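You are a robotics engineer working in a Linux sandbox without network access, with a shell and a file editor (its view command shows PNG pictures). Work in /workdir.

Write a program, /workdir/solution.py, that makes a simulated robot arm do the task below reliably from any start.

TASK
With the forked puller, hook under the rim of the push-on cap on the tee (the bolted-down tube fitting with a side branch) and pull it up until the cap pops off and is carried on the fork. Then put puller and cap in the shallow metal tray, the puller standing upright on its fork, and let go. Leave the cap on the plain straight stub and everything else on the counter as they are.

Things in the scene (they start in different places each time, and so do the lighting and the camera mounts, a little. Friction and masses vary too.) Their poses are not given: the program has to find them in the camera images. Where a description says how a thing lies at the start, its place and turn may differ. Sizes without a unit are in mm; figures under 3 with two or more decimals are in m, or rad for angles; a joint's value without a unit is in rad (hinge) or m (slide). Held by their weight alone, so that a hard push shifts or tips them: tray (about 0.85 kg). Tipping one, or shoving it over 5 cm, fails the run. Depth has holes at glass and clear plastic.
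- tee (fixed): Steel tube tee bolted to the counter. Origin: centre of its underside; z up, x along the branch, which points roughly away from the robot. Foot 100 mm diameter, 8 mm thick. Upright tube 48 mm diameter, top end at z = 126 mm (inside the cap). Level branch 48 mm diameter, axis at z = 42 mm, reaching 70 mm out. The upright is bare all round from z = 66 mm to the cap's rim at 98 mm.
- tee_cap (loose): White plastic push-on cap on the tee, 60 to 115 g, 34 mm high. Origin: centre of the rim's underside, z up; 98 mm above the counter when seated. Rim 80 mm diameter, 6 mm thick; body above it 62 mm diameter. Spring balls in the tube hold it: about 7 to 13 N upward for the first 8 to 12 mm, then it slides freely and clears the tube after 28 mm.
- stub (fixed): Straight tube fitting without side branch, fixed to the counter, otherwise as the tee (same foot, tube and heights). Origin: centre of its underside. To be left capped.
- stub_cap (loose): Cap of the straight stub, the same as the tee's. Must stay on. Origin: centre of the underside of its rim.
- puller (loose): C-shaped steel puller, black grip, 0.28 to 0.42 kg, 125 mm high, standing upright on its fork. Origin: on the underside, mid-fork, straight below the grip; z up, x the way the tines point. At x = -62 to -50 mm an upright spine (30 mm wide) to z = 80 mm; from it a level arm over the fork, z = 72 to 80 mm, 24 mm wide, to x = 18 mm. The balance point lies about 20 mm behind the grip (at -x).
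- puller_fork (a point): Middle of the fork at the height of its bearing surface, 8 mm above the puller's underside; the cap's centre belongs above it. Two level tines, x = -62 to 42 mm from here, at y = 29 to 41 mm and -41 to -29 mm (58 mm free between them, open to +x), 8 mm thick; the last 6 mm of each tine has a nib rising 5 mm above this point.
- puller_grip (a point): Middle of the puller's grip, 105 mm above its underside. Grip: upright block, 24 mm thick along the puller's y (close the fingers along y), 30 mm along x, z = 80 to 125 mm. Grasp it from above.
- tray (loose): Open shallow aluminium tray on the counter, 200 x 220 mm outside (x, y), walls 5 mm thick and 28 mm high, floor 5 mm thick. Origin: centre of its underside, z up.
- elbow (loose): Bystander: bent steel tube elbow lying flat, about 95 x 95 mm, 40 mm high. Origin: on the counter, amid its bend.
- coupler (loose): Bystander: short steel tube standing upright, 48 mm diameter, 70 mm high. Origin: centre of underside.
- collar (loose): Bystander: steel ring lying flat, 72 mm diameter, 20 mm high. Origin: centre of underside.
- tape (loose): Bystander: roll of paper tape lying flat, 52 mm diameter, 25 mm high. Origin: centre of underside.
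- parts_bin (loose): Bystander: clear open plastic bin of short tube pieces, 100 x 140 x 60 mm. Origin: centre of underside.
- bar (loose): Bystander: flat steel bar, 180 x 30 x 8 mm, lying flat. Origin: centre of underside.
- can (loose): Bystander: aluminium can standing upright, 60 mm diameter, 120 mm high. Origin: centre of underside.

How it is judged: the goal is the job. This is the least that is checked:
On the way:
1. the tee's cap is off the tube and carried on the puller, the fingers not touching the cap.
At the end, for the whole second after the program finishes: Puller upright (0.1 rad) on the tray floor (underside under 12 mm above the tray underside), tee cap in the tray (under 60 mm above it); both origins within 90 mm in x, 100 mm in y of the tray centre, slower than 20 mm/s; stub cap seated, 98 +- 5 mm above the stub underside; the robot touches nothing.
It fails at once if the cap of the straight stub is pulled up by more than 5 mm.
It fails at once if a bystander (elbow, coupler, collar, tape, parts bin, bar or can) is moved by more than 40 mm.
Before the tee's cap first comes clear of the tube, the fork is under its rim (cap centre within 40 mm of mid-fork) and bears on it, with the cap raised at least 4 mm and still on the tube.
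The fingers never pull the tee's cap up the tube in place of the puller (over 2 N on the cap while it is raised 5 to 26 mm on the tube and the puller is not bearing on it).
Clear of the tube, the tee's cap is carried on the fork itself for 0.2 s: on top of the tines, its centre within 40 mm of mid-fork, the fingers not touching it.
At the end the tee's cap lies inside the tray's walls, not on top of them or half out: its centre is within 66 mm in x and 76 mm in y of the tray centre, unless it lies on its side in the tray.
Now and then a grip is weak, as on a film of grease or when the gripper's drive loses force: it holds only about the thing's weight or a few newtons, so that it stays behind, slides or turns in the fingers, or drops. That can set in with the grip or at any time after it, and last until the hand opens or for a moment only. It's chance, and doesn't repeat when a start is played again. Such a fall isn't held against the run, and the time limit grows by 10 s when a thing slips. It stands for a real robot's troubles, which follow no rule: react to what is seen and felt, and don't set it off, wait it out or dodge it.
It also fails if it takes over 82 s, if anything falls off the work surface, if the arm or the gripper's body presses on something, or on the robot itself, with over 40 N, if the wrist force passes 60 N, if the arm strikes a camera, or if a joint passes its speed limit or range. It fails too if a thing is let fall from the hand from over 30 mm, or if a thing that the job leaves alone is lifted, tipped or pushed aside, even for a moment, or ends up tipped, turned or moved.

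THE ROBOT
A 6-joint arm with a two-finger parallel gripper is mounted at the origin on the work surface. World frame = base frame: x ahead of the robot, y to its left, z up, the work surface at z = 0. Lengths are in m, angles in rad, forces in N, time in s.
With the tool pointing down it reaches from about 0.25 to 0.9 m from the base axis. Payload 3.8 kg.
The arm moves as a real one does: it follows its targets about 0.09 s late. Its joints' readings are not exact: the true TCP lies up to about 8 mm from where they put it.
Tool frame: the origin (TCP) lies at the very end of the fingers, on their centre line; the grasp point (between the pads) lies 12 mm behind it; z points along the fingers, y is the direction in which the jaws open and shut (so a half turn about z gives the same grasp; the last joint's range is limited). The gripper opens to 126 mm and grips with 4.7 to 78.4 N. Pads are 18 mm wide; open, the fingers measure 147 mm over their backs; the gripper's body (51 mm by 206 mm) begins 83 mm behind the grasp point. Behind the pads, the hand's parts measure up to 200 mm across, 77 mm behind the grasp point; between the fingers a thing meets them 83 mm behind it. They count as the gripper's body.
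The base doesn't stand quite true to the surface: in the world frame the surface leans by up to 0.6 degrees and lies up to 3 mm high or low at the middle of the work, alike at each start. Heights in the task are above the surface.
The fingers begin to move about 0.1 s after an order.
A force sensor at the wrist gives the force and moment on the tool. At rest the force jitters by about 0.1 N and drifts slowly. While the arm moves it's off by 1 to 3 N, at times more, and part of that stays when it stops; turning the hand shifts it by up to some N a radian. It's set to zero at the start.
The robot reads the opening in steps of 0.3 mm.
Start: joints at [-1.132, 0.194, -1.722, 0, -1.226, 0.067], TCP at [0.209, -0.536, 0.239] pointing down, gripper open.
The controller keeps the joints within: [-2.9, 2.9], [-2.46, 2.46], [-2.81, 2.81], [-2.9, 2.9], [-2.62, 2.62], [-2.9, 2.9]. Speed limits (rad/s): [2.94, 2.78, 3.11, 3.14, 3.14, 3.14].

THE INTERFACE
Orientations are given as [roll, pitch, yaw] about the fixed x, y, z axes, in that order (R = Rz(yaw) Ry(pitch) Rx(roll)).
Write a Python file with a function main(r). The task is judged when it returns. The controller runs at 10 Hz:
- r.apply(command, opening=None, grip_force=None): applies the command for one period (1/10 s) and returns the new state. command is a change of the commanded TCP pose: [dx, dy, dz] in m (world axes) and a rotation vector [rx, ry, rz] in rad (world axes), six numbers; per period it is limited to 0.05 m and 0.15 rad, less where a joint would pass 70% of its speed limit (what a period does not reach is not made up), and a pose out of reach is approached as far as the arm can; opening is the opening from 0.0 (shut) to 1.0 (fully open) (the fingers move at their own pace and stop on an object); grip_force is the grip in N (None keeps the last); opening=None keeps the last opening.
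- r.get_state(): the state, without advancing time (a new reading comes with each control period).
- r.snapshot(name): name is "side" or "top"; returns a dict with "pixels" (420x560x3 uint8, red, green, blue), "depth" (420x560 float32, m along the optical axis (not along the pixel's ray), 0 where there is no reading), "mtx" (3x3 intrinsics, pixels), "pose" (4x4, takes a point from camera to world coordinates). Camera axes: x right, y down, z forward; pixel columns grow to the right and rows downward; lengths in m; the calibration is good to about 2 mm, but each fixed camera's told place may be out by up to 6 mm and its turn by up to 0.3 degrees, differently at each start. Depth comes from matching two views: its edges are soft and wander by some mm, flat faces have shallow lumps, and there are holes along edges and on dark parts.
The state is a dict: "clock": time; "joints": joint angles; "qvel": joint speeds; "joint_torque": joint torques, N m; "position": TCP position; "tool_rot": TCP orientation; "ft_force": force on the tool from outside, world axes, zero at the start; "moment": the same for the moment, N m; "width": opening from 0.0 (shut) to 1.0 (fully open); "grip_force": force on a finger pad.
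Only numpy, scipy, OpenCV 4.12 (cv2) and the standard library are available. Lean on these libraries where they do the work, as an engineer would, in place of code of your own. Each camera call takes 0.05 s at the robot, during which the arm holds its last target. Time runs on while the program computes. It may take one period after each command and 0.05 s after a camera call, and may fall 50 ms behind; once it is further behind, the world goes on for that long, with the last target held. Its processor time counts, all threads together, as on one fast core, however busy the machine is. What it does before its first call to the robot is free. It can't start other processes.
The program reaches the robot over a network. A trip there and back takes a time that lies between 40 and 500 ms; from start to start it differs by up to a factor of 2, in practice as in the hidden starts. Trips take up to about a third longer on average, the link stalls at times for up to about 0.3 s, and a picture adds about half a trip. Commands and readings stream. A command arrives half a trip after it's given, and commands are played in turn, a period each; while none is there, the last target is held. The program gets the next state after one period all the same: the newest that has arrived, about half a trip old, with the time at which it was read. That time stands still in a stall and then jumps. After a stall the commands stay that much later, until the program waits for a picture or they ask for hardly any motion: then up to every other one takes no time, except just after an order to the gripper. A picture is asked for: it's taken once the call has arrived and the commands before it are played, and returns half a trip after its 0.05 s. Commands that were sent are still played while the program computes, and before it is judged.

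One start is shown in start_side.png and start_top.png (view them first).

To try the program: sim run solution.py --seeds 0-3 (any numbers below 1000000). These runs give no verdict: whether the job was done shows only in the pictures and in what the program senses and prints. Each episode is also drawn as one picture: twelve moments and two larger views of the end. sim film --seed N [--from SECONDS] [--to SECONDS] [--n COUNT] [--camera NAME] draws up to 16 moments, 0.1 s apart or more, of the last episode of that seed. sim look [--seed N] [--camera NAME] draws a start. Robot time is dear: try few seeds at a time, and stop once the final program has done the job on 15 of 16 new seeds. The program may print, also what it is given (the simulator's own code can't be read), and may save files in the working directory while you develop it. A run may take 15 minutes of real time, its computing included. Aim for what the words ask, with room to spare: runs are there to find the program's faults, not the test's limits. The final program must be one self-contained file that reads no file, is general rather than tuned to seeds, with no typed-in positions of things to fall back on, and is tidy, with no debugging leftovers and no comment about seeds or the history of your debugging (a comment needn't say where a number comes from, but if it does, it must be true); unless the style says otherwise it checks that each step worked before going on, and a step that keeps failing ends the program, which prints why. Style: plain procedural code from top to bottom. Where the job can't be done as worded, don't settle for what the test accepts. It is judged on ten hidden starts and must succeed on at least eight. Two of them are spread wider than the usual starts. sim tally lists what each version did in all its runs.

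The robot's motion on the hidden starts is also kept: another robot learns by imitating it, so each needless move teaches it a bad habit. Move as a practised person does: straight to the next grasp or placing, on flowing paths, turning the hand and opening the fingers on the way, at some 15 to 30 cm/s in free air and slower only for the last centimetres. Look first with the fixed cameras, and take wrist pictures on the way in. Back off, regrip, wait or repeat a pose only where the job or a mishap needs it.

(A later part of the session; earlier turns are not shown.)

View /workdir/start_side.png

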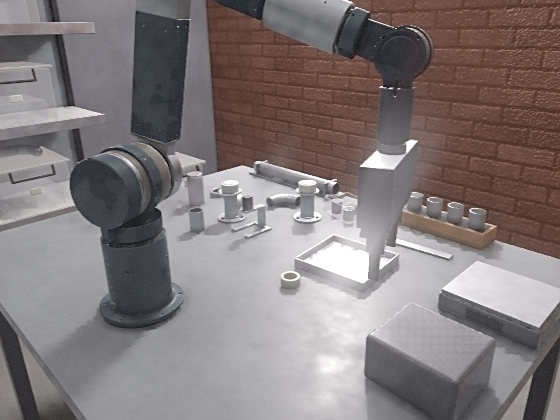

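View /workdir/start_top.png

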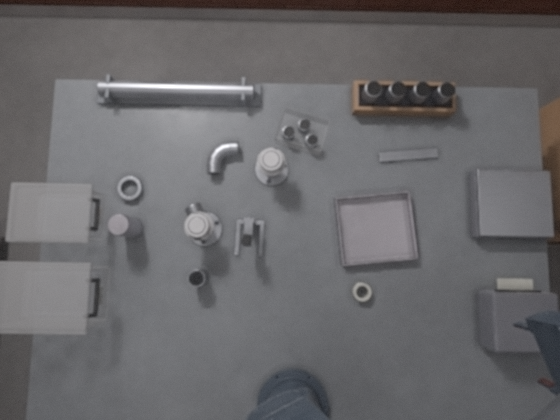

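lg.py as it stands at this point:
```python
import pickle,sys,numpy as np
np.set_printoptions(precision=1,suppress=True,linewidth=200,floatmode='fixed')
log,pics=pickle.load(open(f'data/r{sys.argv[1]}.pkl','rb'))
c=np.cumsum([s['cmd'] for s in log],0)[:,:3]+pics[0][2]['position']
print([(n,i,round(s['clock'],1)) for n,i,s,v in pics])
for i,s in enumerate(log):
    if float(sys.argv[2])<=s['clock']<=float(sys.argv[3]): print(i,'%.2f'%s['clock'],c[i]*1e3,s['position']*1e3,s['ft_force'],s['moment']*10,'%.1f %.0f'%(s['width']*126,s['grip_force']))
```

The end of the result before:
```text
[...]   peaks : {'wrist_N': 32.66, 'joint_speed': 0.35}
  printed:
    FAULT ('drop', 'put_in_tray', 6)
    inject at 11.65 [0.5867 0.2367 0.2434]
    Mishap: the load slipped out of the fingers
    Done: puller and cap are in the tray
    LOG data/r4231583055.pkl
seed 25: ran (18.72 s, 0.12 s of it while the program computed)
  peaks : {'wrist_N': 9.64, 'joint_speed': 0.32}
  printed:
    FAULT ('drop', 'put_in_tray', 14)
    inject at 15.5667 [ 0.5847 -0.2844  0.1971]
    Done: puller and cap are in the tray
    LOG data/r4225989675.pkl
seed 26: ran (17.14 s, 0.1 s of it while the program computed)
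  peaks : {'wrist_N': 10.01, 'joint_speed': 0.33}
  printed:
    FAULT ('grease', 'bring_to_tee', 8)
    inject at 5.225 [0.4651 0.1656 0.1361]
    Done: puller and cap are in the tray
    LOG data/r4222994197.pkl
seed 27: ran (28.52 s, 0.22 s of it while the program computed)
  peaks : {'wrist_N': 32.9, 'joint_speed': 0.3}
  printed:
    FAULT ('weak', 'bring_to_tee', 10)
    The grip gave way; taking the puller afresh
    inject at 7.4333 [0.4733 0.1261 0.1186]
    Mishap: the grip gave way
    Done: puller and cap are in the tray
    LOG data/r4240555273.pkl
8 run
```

```bash
cd /workdir; python3 t8.py 4204541679 4209385122 4205204346 4201982866 4231583055 4225989675 4222994197 4240555273; python3 lg.py 4205204346 9.5 18 | cut -c1-130;python3 lg.py 4201982866 12.5 17 | cut -c1-130; sim film --seed 23 --from 12.9 --to 16 --n 12
```

View /workdir/a.png

```text
4204541679 [0.501 0.238] [ 0.443 -0.017  0.     2.822] [ 0.429 -0.336  0.005  0.029]
  top None [0.407 0.078 0.    1.767] on tee None
  side 116 278
4209385122 [0.605 0.122] [ 0.495 -0.108  0.    -1.71 ] [ 0.546 -0.369  0.005 -0.051]
  side 116 108
4205204346 [0.535 0.333] [0.492 0.109 0.    2.   ] [ 0.582 -0.252  0.005 -0.291]
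  side 111 150
4201982866 [ 0.693 -0.06 ] [0.539 0.105 0.    3.163] [ 0.423 -0.333  0.005  0.029]
  top the puller is not standing upright anywhere in view [0.539 0.105 0.    3.163] on tee None
4231583055 [0.585 0.257] [0.468 0.091 0.    0.948] [ 0.429 -0.246  0.005  0.149]
  top None [0.54  0.155 0.    0.818] on fork [0.54  0.155 0.    0.818]
  side 100 168
4225989675 [ 0.542 -0.129] [ 0.485 -0.004  0.    -3.02 ] [ 0.588 -0.324  0.005  0.149]
  side 59 185
4222994197 [ 0.691 -0.125] [0.463 0.171 0.    1.121] [ 0.495 -0.264  0.005  0.149]
  side 101 214
4240555273 [0.537 0.312] [ 0.476  0.128  0.    -0.093] [ 0.444 -0.282  0.005 -0.331]
  top None [0.5   0.152 0.    0.21 ] on tee None
  side 91 122
[('top', 0, 0.1), ('side', 0, 0.3), ('side', 59, 6.8), ('side', 207, 21.8)]
85 9.52 [533.1 336.7 159.9] [532.3 333.8 161.0] [ 0.3  0.3 -4.0] [ 0.5 -0.2 -0.0] 23.5 75
86 9.62 [533.7 338.0 159.9] [532.9 335.0 161.0] [ 0.1  0.1 -4.0] [ 0.6 -0.2  0.0] 23.5 75
87 9.72 [534.3 339.3 159.9] [533.5 336.3 161.0] [-0.1  0.4 -3.9] [ 0.4 -0.4  0.0] 23.5 75
88 9.82 [534.9 340.5 159.9] [534.1 337.5 160.9] [-0.6 -0.9 -4.1] [-2.2  0.6 -0.0] 23.5 75
89 9.92 [532.6 335.5 162.4] [534.2 338.3 160.7] [-1.2 -2.6 -3.4] [-7.3  3.2  0.1] 23.5 75
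90 10.02 [531.6 332.9 165.4] [534.3 338.7 160.7] [-1.5 -2.1 -3.6] [-6.1  3.9 -0.1] 23.5 75
91 10.12 [531.2 331.9 168.4] [534.0 338.4 161.9] [ 0.5  0.6 -4.3] [ 0.6 -0.5 -0.0] 24.0 5
92 10.22 [531.1 331.5 171.4] [531.6 336.5 165.4] [-0.4  0.9 -4.0] [ 0.6  0.3 -0.2] 24.0 5
93 10.32 [531.0 331.3 174.4] [530.8 334.4 169.5] [-0.5 -0.2 -3.6] [0.5 0.1 0.1] 24.0 5
94 10.42 [531.0 331.3 177.4] [530.7 332.5 172.8] [-0.1  0.4 -4.2] [ 0.6 -0.3  0.1] 24.0 5
95 10.52 [531.0 331.3 180.4] [530.0 330.8 175.0] [-0.0  0.3 -4.0] [ 0.5 -0.4 -0.1] 24.0 5
96 10.62 [531.0 331.2 183.4] [529.1 329.5 176.8] [ 0.1  0.6 -6.4] [ 1.6 -1.3 -0.2] 24.0 5
97 10.72 [531.0 331.2 186.4] [528.7 328.9 179.2] [ 0.1  0.8 -7.0] [ 1.5 -0.4  0.4] 24.0 5
98 10.82 [531.0 331.2 189.4] [529.3 329.2 183.0] [-0.9  0.2 -9.0] [0.5 1.8 0.1] 24.0 5
99 10.92 [531.0 331.2 192.4] [530.2 329.8 186.9] [-1.0  0.3 -9.6] [0.7 2.1 0.0] 24.0 5
100 11.02 [531.0 331.2 195.4] [530.7 330.1 190.5] [-1.1  0.6 -9.5] [1.0 2.1 0.1] 24.0 5
101 11.12 [531.0 331.2 198.4] [530.9 330.3 193.8] [-0.9  0.4 -9.2] [0.7 2.5 0.2] 24.0 5
102 11.22 [531.0 331.2 197.1] [531.4 330.6 197.3] [ 0.6  0.3 -5.7] [ 0.5 -1.6  0.3] 24.0 5
103 11.32 [531.0 331.2 192.5] [532.1 331.1 200.2] [-0.2  0.4 -4.1] [ 0.4 -0.1  0.0] 24.0 5
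104 11.42 [531.0 331.2 184.5] [532.1 331.1 200.3] [-0.1  0.3 -4.3] [ 0.5 -0.2  0.1] 24.0 5
105 11.52 [531.0 331.2 175.3] [533.4 332.0 199.7] [-0.0  0.5 -2.8] [ 0.4 -0.3  0.2] 24.0 5
106 11.62 [531.0 331.2 167.5] [534.1 332.5 191.9] [-0.1  1.0 -3.0] [ 0.7 -0.6 -0.0] 24.0 5
107 11.72 [531.0 331.2 161.5] [532.2 331.1 178.9] [ 0.1 -0.0 -4.6] [ 0.2 -0.1 -0.1] 24.0 5
108 11.82 [531.0 331.2 156.7] [531.0 330.2 168.4] [ 0.7 -3.9  8.2] [-8.2 -1.3 -0.1] 24.0 5
109 11.92 [531.0 330.2 168.4] [531.4 330.6 162.4] [-1.4 -1.0  2.2] [-1.5  3.2  0.0] 24.0 5
110 12.02 [531.0 330.2 168.4] [531.2 330.4 159.6] [-0.9 -0.1 -4.0] [-0.4  0.5  0.1] 24.0 5
111 12.12 [531.0 330.2 168.4] [529.4 328.4 161.1] [-0.5  0.0  0.0] [-0.2  0.6 -0.1] 37.9 0
112 12.22 [531.0 330.2 168.4] [529.7 328.2 163.9] [-0.4  0.1  0.2] [ 0.2  0.1 -0.0] 58.8 0
113 12.32 [529.7 328.2 163.9] [530.5 328.8 166.2] [-0.1 -0.0 -0.2] [0.2 0.1 0.1] 65.0 0
114 12.42 [529.7 328.4 162.9] [530.9 329.1 167.5] [-0.5  0.0 -0.1] [ 0.2  0.2 -0.2] 65.9 0
115 12.52 [530.0 329.0 159.5] [531.0 328.5 167.5] [-0.3 -0.0  0.2] [-0.1  0.3 -0.1] 68.4 0
116 12.62 [530.4 329.9 154.1] [531.3 328.5 166.0] [-0.1  0.2  0.0] [ 0.1  0.1 -0.0] 69.0 0
117 12.72 [530.8 330.7 149.3] [531.9 328.9 164.4] [-0.3  0.2  0.8] [ 0.1  0.2 -0.2] 69.0 0
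118 12.82 [530.9 331.2 146.9] [532.6 329.4 160.2] [-0.1  0.2  0.4] [ 0.2  0.0 -0.1] 69.0 0
119 12.92 [531.0 331.2 146.4] [532.4 329.3 153.4] [-0.2  0.2 -0.3] [ 0.1  0.2 -0.1] 69.0 0
120 13.02 [531.0 331.2 146.4] [532.0 329.0 148.8] [-0.2  0.1 -0.4] [0.1 0.3 0.0] 69.0 0
121 13.12 [531.0 331.2 146.4] [532.0 329.0 147.6] [-0.2  0.3 -0.2] [ 0.1  0.1 -0.1] 69.0 0
122 13.22 [531.0 331.2 146.4] [532.1 329.0 147.6] [-0.3  0.2  0.1] [ 0.1  0.1 -0.2] 56.8 0
123 13.32 [531.0 331.2 146.4] [532.1 329.0 147.6] [-0.3  0.3  0.2] [0.2 0.1 0.0] 35.6 0
124 13.42 [531.0 331.2 146.4] [532.2 329.2 147.6] [-0.0 -1.2  3.4] [-3.2 -3.0 -0.3] 23.7 74
125 13.52 [530.9 331.1 146.8] [532.0 329.5 147.7] [ 0.8 -2.2  3.6] [-6.3 -5.4 -0.8] 23.7 74
126 13.62 [530.6 330.5 148.3] [531.8 329.9 147.7] [ 0.7 -2.6  4.7] [-7.4 -5.7 -1.1] 23.7 74
127 13.72 [530.0 329.3 151.3] [531.6 330.1 147.7] [ 0.6 -2.7  5.1] [-8.1 -6.2 -1.1] 23.7 74
128 13.82 [529.3 327.8 155.1] [531.6 330.1 147.7] [ 0.6 -2.7  5.2] [-7.8 -6.3 -1.2] 23.7 74
129 13.92 [528.7 326.6 158.1] [530.9 329.7 148.5] [ 0.6  0.5 -4.6] [ 0.9 -0.7 -0.1] 23.7 74
130 14.02 [528.4 326.0 159.6] [528.5 328.0 152.2] [-0.4 -0.0 -4.3] [0.2 0.1 0.1] 23.7 74
131 14.12 [528.3 325.9 159.9] [527.9 327.5 157.2] [-0.0  0.5 -3.6] [ 0.6 -0.2  0.1] 23.7 74
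132 14.22 [528.3 325.9 159.9] [527.6 327.3 160.1] [-0.5  0.2 -3.5] [ 0.4 -0.1  0.1] 23.7 74
133 14.32 [528.3 325.9 159.9] [527.4 327.2 160.7] [ 0.0  0.1 -3.9] [ 0.4 -0.2 -0.1] 23.7 74
134 14.42 [528.3 325.9 159.9] [527.3 327.0 160.7] [-0.3  0.4 -4.2] [ 0.6  0.1 -0.1] 23.7 74
135 14.52 [528.6 326.5 159.9] [527.7 326.3 160.7] [-0.2  0.3 -4.2] [ 0.4 -0.3  0.0] 23.7 74
136 14.62 [529.2 327.7 159.9] [528.0 325.6 160.7] [ 0.1  0.3 -4.2] [ 0.4 -0.4  0.1] 23.7 74
137 14.72 [529.9 329.2 159.9] [527.9 325.4 160.7] [-0.3  0.2 -4.0] [ 0.7 -0.2  0.0] 23.7 74
138 14.82 [530.6 330.4 159.9] [527.8 325.2 160.8] [-0.6  0.1 -4.6] [ 0.2  0.4 -0.1] 23.7 74
139 14.92 [531.2 331.7 159.9] [529.4 326.4 162.6] [-0.6  0.1 -4.1] [ 0.5 -0.2 -0.1] 23.7 74
140 15.02 [531.8 332.9 159.9] [531.8 328.1 163.5] [-0.0  0.7 -4.1] [ 0.6 -0.3 -0.2] 23.7 74
141 15.12 [532.4 334.2 159.9] [533.0 328.9 162.6] [-0.4  0.1 -4.0] [ 0.5 -0.4 -0.0] 23.7 74
142 15.22 [533.0 335.4 159.9] [533.5 329.8 161.4] [ 0.2 -0.2 -4.2] [ 0.3 -0.3 -0.0] 23.7 74
143 15.32 [533.7 336.7 159.9] [533.7 331.8 161.0] [-0.1  0.4 -4.2] [ 0.4 -0.1  0.2] 23.7 74
144 15.42 [534.3 337.9 159.9] [533.7 333.7 160.9] [-0.9 -2.2 -4.2] [-5.8  1.4  0.1] 23.7 74
145 15.52 [532.1 332.9 162.4] [533.6 335.1 160.7] [-2.0 -3.1 -3.6] [-9.5  4.7 -0.0] 23.7 74
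146 15.62 [531.2 329.7 165.4] [533.6 335.7 160.6] [-2.1 -4.1 -4.0] [-11.3   5.2   0.0] 23.7 74
147 15.72 [530.8 328.3 168.4] [533.2 335.5 161.4] [-1.1 -2.5 -5.8] [-6.9  2.7  0.1] 23.7 74
148 15.82 [530.7 327.8 171.4] [531.5 333.8 165.0] [-0.0  0.6 -4.6] [0.9 0.0 0.1] 23.7 74
149 15.92 [530.6 327.6 174.4] [530.8 331.2 169.5] [-0.3  0.2 -4.0] [ 0.4 -0.1  0.1] 23.7 74
150 16.02 [530.6 327.5 177.4] [530.7 329.2 173.0] [ 0.2  0.5 -3.9] [ 0.4 -0.2 -0.1] 23.7 74
151 16.12 [530.6 327.5 180.4] [530.0 327.4 175.2] [-0.2  0.1 -4.1] [ 0.5 -0.3  0.1] 23.7 74
152 16.22 [530.6 327.5 183.4] [529.1 326.0 177.0] [ 0.4  0.4 -6.2] [ 1.2 -1.3 -0.1] 23.7 74
153 16.32 [530.6 327.5 186.4] [528.4 325.2 178.8] [  1.3   1.2 -10.6] [ 3.6 -3.7 -0.2] 23.7 74
154 16.42 [530.6 327.5 189.4] [528.5 325.2 182.3] [-1.0 -0.3 -6.6] [-1.1  0.8 -0.0] 23.7 74
155 16.52 [530.6 327.5 194.9] [529.7 325.9 186.7] [-0.3  0.7 -4.5] [0.5 0.2 0.0] 23.7 74
156 16.62 [530.6 327.5 202.9] [530.6 326.6 191.3] [-0.3  0.6 -5.5] [ 0.7 -0.4 -0.0] 23.7 74
157 16.72 [530.6 327.5 213.4] [530.6 326.5 197.0] [-0.4  0.4 -5.0] [ 0.5 -0.1 -0.1] 23.7 74
158 16.82 [530.6 327.5 225.4] [530.5 326.5 205.2] [-0.1  0.6 -5.7] [ 0.4 -0.3 -0.1] 23.7 74
159 16.92 [530.8 325.6 236.4] [530.7 326.6 216.1] [ 0.0  0.3 -5.7] [ 0.3 -0.3  0.1] 23.7 74
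160 17.02 [531.5 318.0 244.3] [531.1 326.7 228.5] [-0.5  0.1 -4.5] [ 0.9 -0.2 -0.1] 23.7 74
161 17.12 [532.9 302.8 248.0] [531.8 324.6 239.6] [-0.0  1.1 -4.1] [ 2.0 -0.3  0.1] 23.7 74
162 17.22 [534.9 281.9 248.7] [533.3 316.9 247.7] [-1.1  0.5 -5.1] [1.3 1.4 0.1] 23.7 74
163 17.32 [537.0 259.0 248.3] [537.2 302.6 253.6] [ 0.5  1.7 -3.8] [ 2.4 -1.1 -0.0] 23.7 74
164 17.42 [539.2 236.1 247.9] [538.1 280.5 253.9] [-0.6  1.1 -6.0] [ 0.8 -0.0  0.1] 23.7 74
165 17.52 [541.4 213.2 247.5] [538.4 256.1 252.9] [-0.2  0.4 -5.5] [ 0.2  0.2 -0.0] 23.7 74
166 17.62 [543.5 190.4 247.1] [539.4 232.2 252.4] [-0.2 -0.3 -5.0] [-0.1  1.0 -0.1] 23.7 74
167 17.72 [545.7 167.5 246.7] [541.8 209.4 252.1] [ 0.5  0.2 -5.6] [ 0.6 -0.2  0.1] 23.7 74
168 17.82 [547.9 144.6 246.4] [544.0 186.5 251.8] [-0.2  0.6 -4.9] [ 0.3 -0.3 -0.0] 23.7 74
169 17.92 [550.0 121.7 246.0] [546.1 163.7 251.5] [ 0.3 -0.3 -4.2] [ 0.5 -0.2  0.1] 23.7 74
[('top', 0, 0.2), ('side', 0, 0.4), ('side', 74, 8.3), ('top', 182, 19.3)]
116 12.57 [694.6 -47.0 174.5] [699.1 -42.2 166.9] [-0.1 -1.3 -4.4] [ 1.0 -1.2 -0.4] 24.0 72
117 12.67 [694.5 -47.1 177.5] [696.9 -44.0 171.3] [-0.8 -2.1 -4.2] [ 0.7 -0.4 -0.5] 24.0 72
118 12.77 [694.5 -47.1 180.5] [695.8 -45.7 175.1] [-0.6 -1.9 -3.6] [ 0.5 -0.9 -0.4] 24.0 72
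119 12.87 [694.5 -47.2 183.5] [694.4 -46.8 177.6] [-0.4 -1.7 -4.5] [ 0.6 -0.8 -0.5] 24.0 72
120 12.97 [694.4 -47.2 186.5] [693.0 -47.4 179.3] [ 0.4 -1.6 -9.0] [ 0.6 -3.7 -0.2] 24.0 72
121 13.07 [694.4 -47.2 189.5] [691.7 -47.7 181.1] [  0.2  -1.3 -10.2] [ 0.8 -3.3 -0.5] 24.0 72
122 13.17 [694.4 -47.2 192.5] [692.1 -47.8 184.8] [ -0.8  -1.3 -10.5] [ 1.3 -0.5 -0.5] 24.0 72
123 13.27 [694.4 -47.2 195.5] [694.0 -47.8 190.0] [-0.9 -1.5 -0.7] [ 0.1  0.0 -0.5] 27.7 0
124 13.37 [694.4 -47.2 201.0] [695.4 -47.9 194.9] [-0.5 -1.0  0.6] [ 0.2 -0.2 -0.5] 28.8 0
125 13.47 [694.4 -47.2 199.8] [695.1 -47.9 197.8] [-0.8 -1.6 -0.5] [ 0.0  0.0 -0.4] 28.8 0
126 13.57 [694.4 -47.2 195.2] [694.8 -47.9 201.5] [-0.5 -1.7  0.5] [ 0.2  0.0 -0.7] 19.8 0
127 13.67 [694.4 -47.2 187.2] [695.3 -47.9 202.5] [-0.8 -1.4 -0.9] [ 0.2  0.2 -0.4] 3.4 0
128 13.77 [695.3 -47.9 202.5] [695.9 -47.9 202.4] [-1.1 -1.4  0.1] [ 0.3  0.4 -0.5] 0.6 0
129 13.87 [695.3 -47.9 202.5] [696.9 -47.9 199.1] [-1.2 -2.3 -1.4] [ 0.2  0.7 -0.6] 0.6 0
130 13.97 [695.3 -47.9 202.5] [694.9 -48.2 200.0] [-1.4 -1.2 -0.4] [ 0.3  0.7 -0.5] 9.6 0
131 14.07 [695.3 -47.9 202.5] [695.0 -48.7 201.9] [-0.4 -1.6  0.2] [ 0.0 -0.2 -0.5] 30.2 0
132 14.17 [695.3 -47.9 202.5] [695.2 -48.7 202.6] [-0.7 -1.3 -0.1] [ 0.2 -0.0 -0.6] 52.6 0
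133 14.27 [695.3 -47.9 202.5] [695.2 -48.7 202.8] [-0.6 -1.4 -0.3] [ 0.2 -0.0 -0.4] 66.7 0
134 14.37 [695.3 -47.9 201.5] [695.4 -48.7 203.0] [-0.6 -1.4 -0.3] [ 0.0 -0.1 -0.4] 68.7 0
135 14.47 [695.3 -47.8 197.5] [695.5 -48.7 203.2] [-0.7 -1.5 -0.1] [ 0.2 -0.1 -0.4] 69.0 0
136 14.57 [695.1 -47.7 189.5] [695.5 -48.7 203.2] [-0.7 -1.2  0.0] [ 0.2 -0.1 -0.4] 69.0 0
137 14.67 [694.9 -47.6 178.5] [696.1 -48.7 203.0] [-1.3 -1.5  1.2] [ 0.2  0.5 -0.5] 69.0 0
138 14.77 [694.7 -47.4 167.1] [698.6 -48.8 197.1] [-0.2 -1.4  0.4] [ 0.3 -0.2 -0.5] 69.0 0
139 14.87 [694.6 -47.3 157.8] [696.9 -48.8 183.6] [-0.1 -1.7  0.5] [ 0.0 -0.1 -0.3] 69.0 0
140 14.97 [694.5 -47.2 152.2] [694.7 -48.7 169.2] [-0.7 -2.0 -0.6] [ 0.1 -0.0 -0.6] 69.0 0
141 15.07 [694.4 -47.2 150.0] [693.9 -48.7 158.6] [-0.7 -1.6 -0.3] [ 0.1  0.1 -0.6] 69.0 0
142 15.17 [694.4 -47.2 149.5] [694.0 -48.7 152.7] [-0.6 -1.5 -0.4] [ 0.0  0.1 -0.3] 69.0 0
143 15.27 [694.4 -47.2 149.5] [694.4 -48.7 150.8] [-0.6 -1.5 -0.2] [ 0.1 -0.1 -0.5] 69.0 0
144 15.37 [694.4 -47.2 149.5] [694.8 -48.7 150.7] [-0.7 -1.4  0.1] [-0.0 -0.0 -0.4] 69.0 0
145 15.47 [694.4 -47.2 149.5] [694.9 -48.7 150.7] [-0.7 -1.3  0.3] [ 0.1 -0.0 -0.5] 59.9 0
146 15.57 [694.4 -47.2 149.5] [694.9 -48.7 150.7] [-0.5 -1.2  0.0] [ 0.3 -0.1 -0.4] 39.3 0
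147 15.67 [694.4 -47.2 149.5] [694.9 -48.7 150.7] [-0.7 -1.4  0.2] [-0.0 -0.1 -0.4] 17.0 0
148 15.77 [694.4 -47.2 149.5] [694.9 -48.7 150.7] [-0.6 -1.2  0.0] [ 0.0  0.0 -0.4] 2.3 0
149 15.87 [694.9 -48.7 150.7] [694.9 -48.7 150.7] [-0.5 -1.3  0.1] [ 0.3 -0.1 -0.4] 0.6 0
150 15.97 [694.9 -48.7 150.7] [694.9 -48.7 150.7] [-0.6 -1.3  0.2] [ 0.2 -0.1 -0.3] 0.6 0
151 16.07 [694.9 -48.7 150.7] [694.9 -48.7 150.7] [-0.6 -1.4 -0.0] [ 0.1 -0.2 -0.6] 9.6 0
152 16.17 [694.9 -48.7 150.7] [694.9 -48.7 150.7] [-0.7 -1.1  0.1] [ 0.0  0.1 -0.4] 30.2 0
153 16.27 [694.9 -48.7 150.7] [694.9 -48.7 150.7] [-0.7 -1.5  0.1] [ 0.1 -0.0 -0.4] 52.6 0
154 16.37 [694.9 -48.7 152.4] [694.9 -48.7 150.7] [-0.6 -1.5  0.1] [-0.0 -0.1 -0.4] 65.0 0
155 16.47 [694.9 -48.7 159.1] [694.9 -48.7 150.7] [-0.6 -1.3  0.1] [ 0.1 -0.1 -0.5] 66.7 0
156 16.57 [694.9 -48.7 172.4] [693.9 -48.7 150.8] [-0.7 -1.6 -0.3] [ 0.1 -0.0 -0.3] 67.0 0
157 16.67 [694.9 -48.7 190.7] [692.1 -48.7 153.7] [-0.7 -1.4 -1.8] [ 0.3 -0.2 -0.5] 67.0 0
158 16.77 [693.5 -49.3 209.6] [692.6 -48.7 166.4] [ 0.2 -2.2 -1.8] [ 0.2 -0.1 -0.7] 67.0 0
159 16.87 [687.1 -52.1 224.7] [694.4 -48.7 187.7] [ 0.0 -1.5  0.1] [ 0.2 -0.1 -0.5] 67.0 0
160 16.97 [672.9 -58.2 233.6] [694.7 -48.8 209.1] [-0.2 -0.9  0.7] [ 0.7 -0.7 -0.3] 67.0 0
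picture: /workdir/pics/part_0_23.png
```

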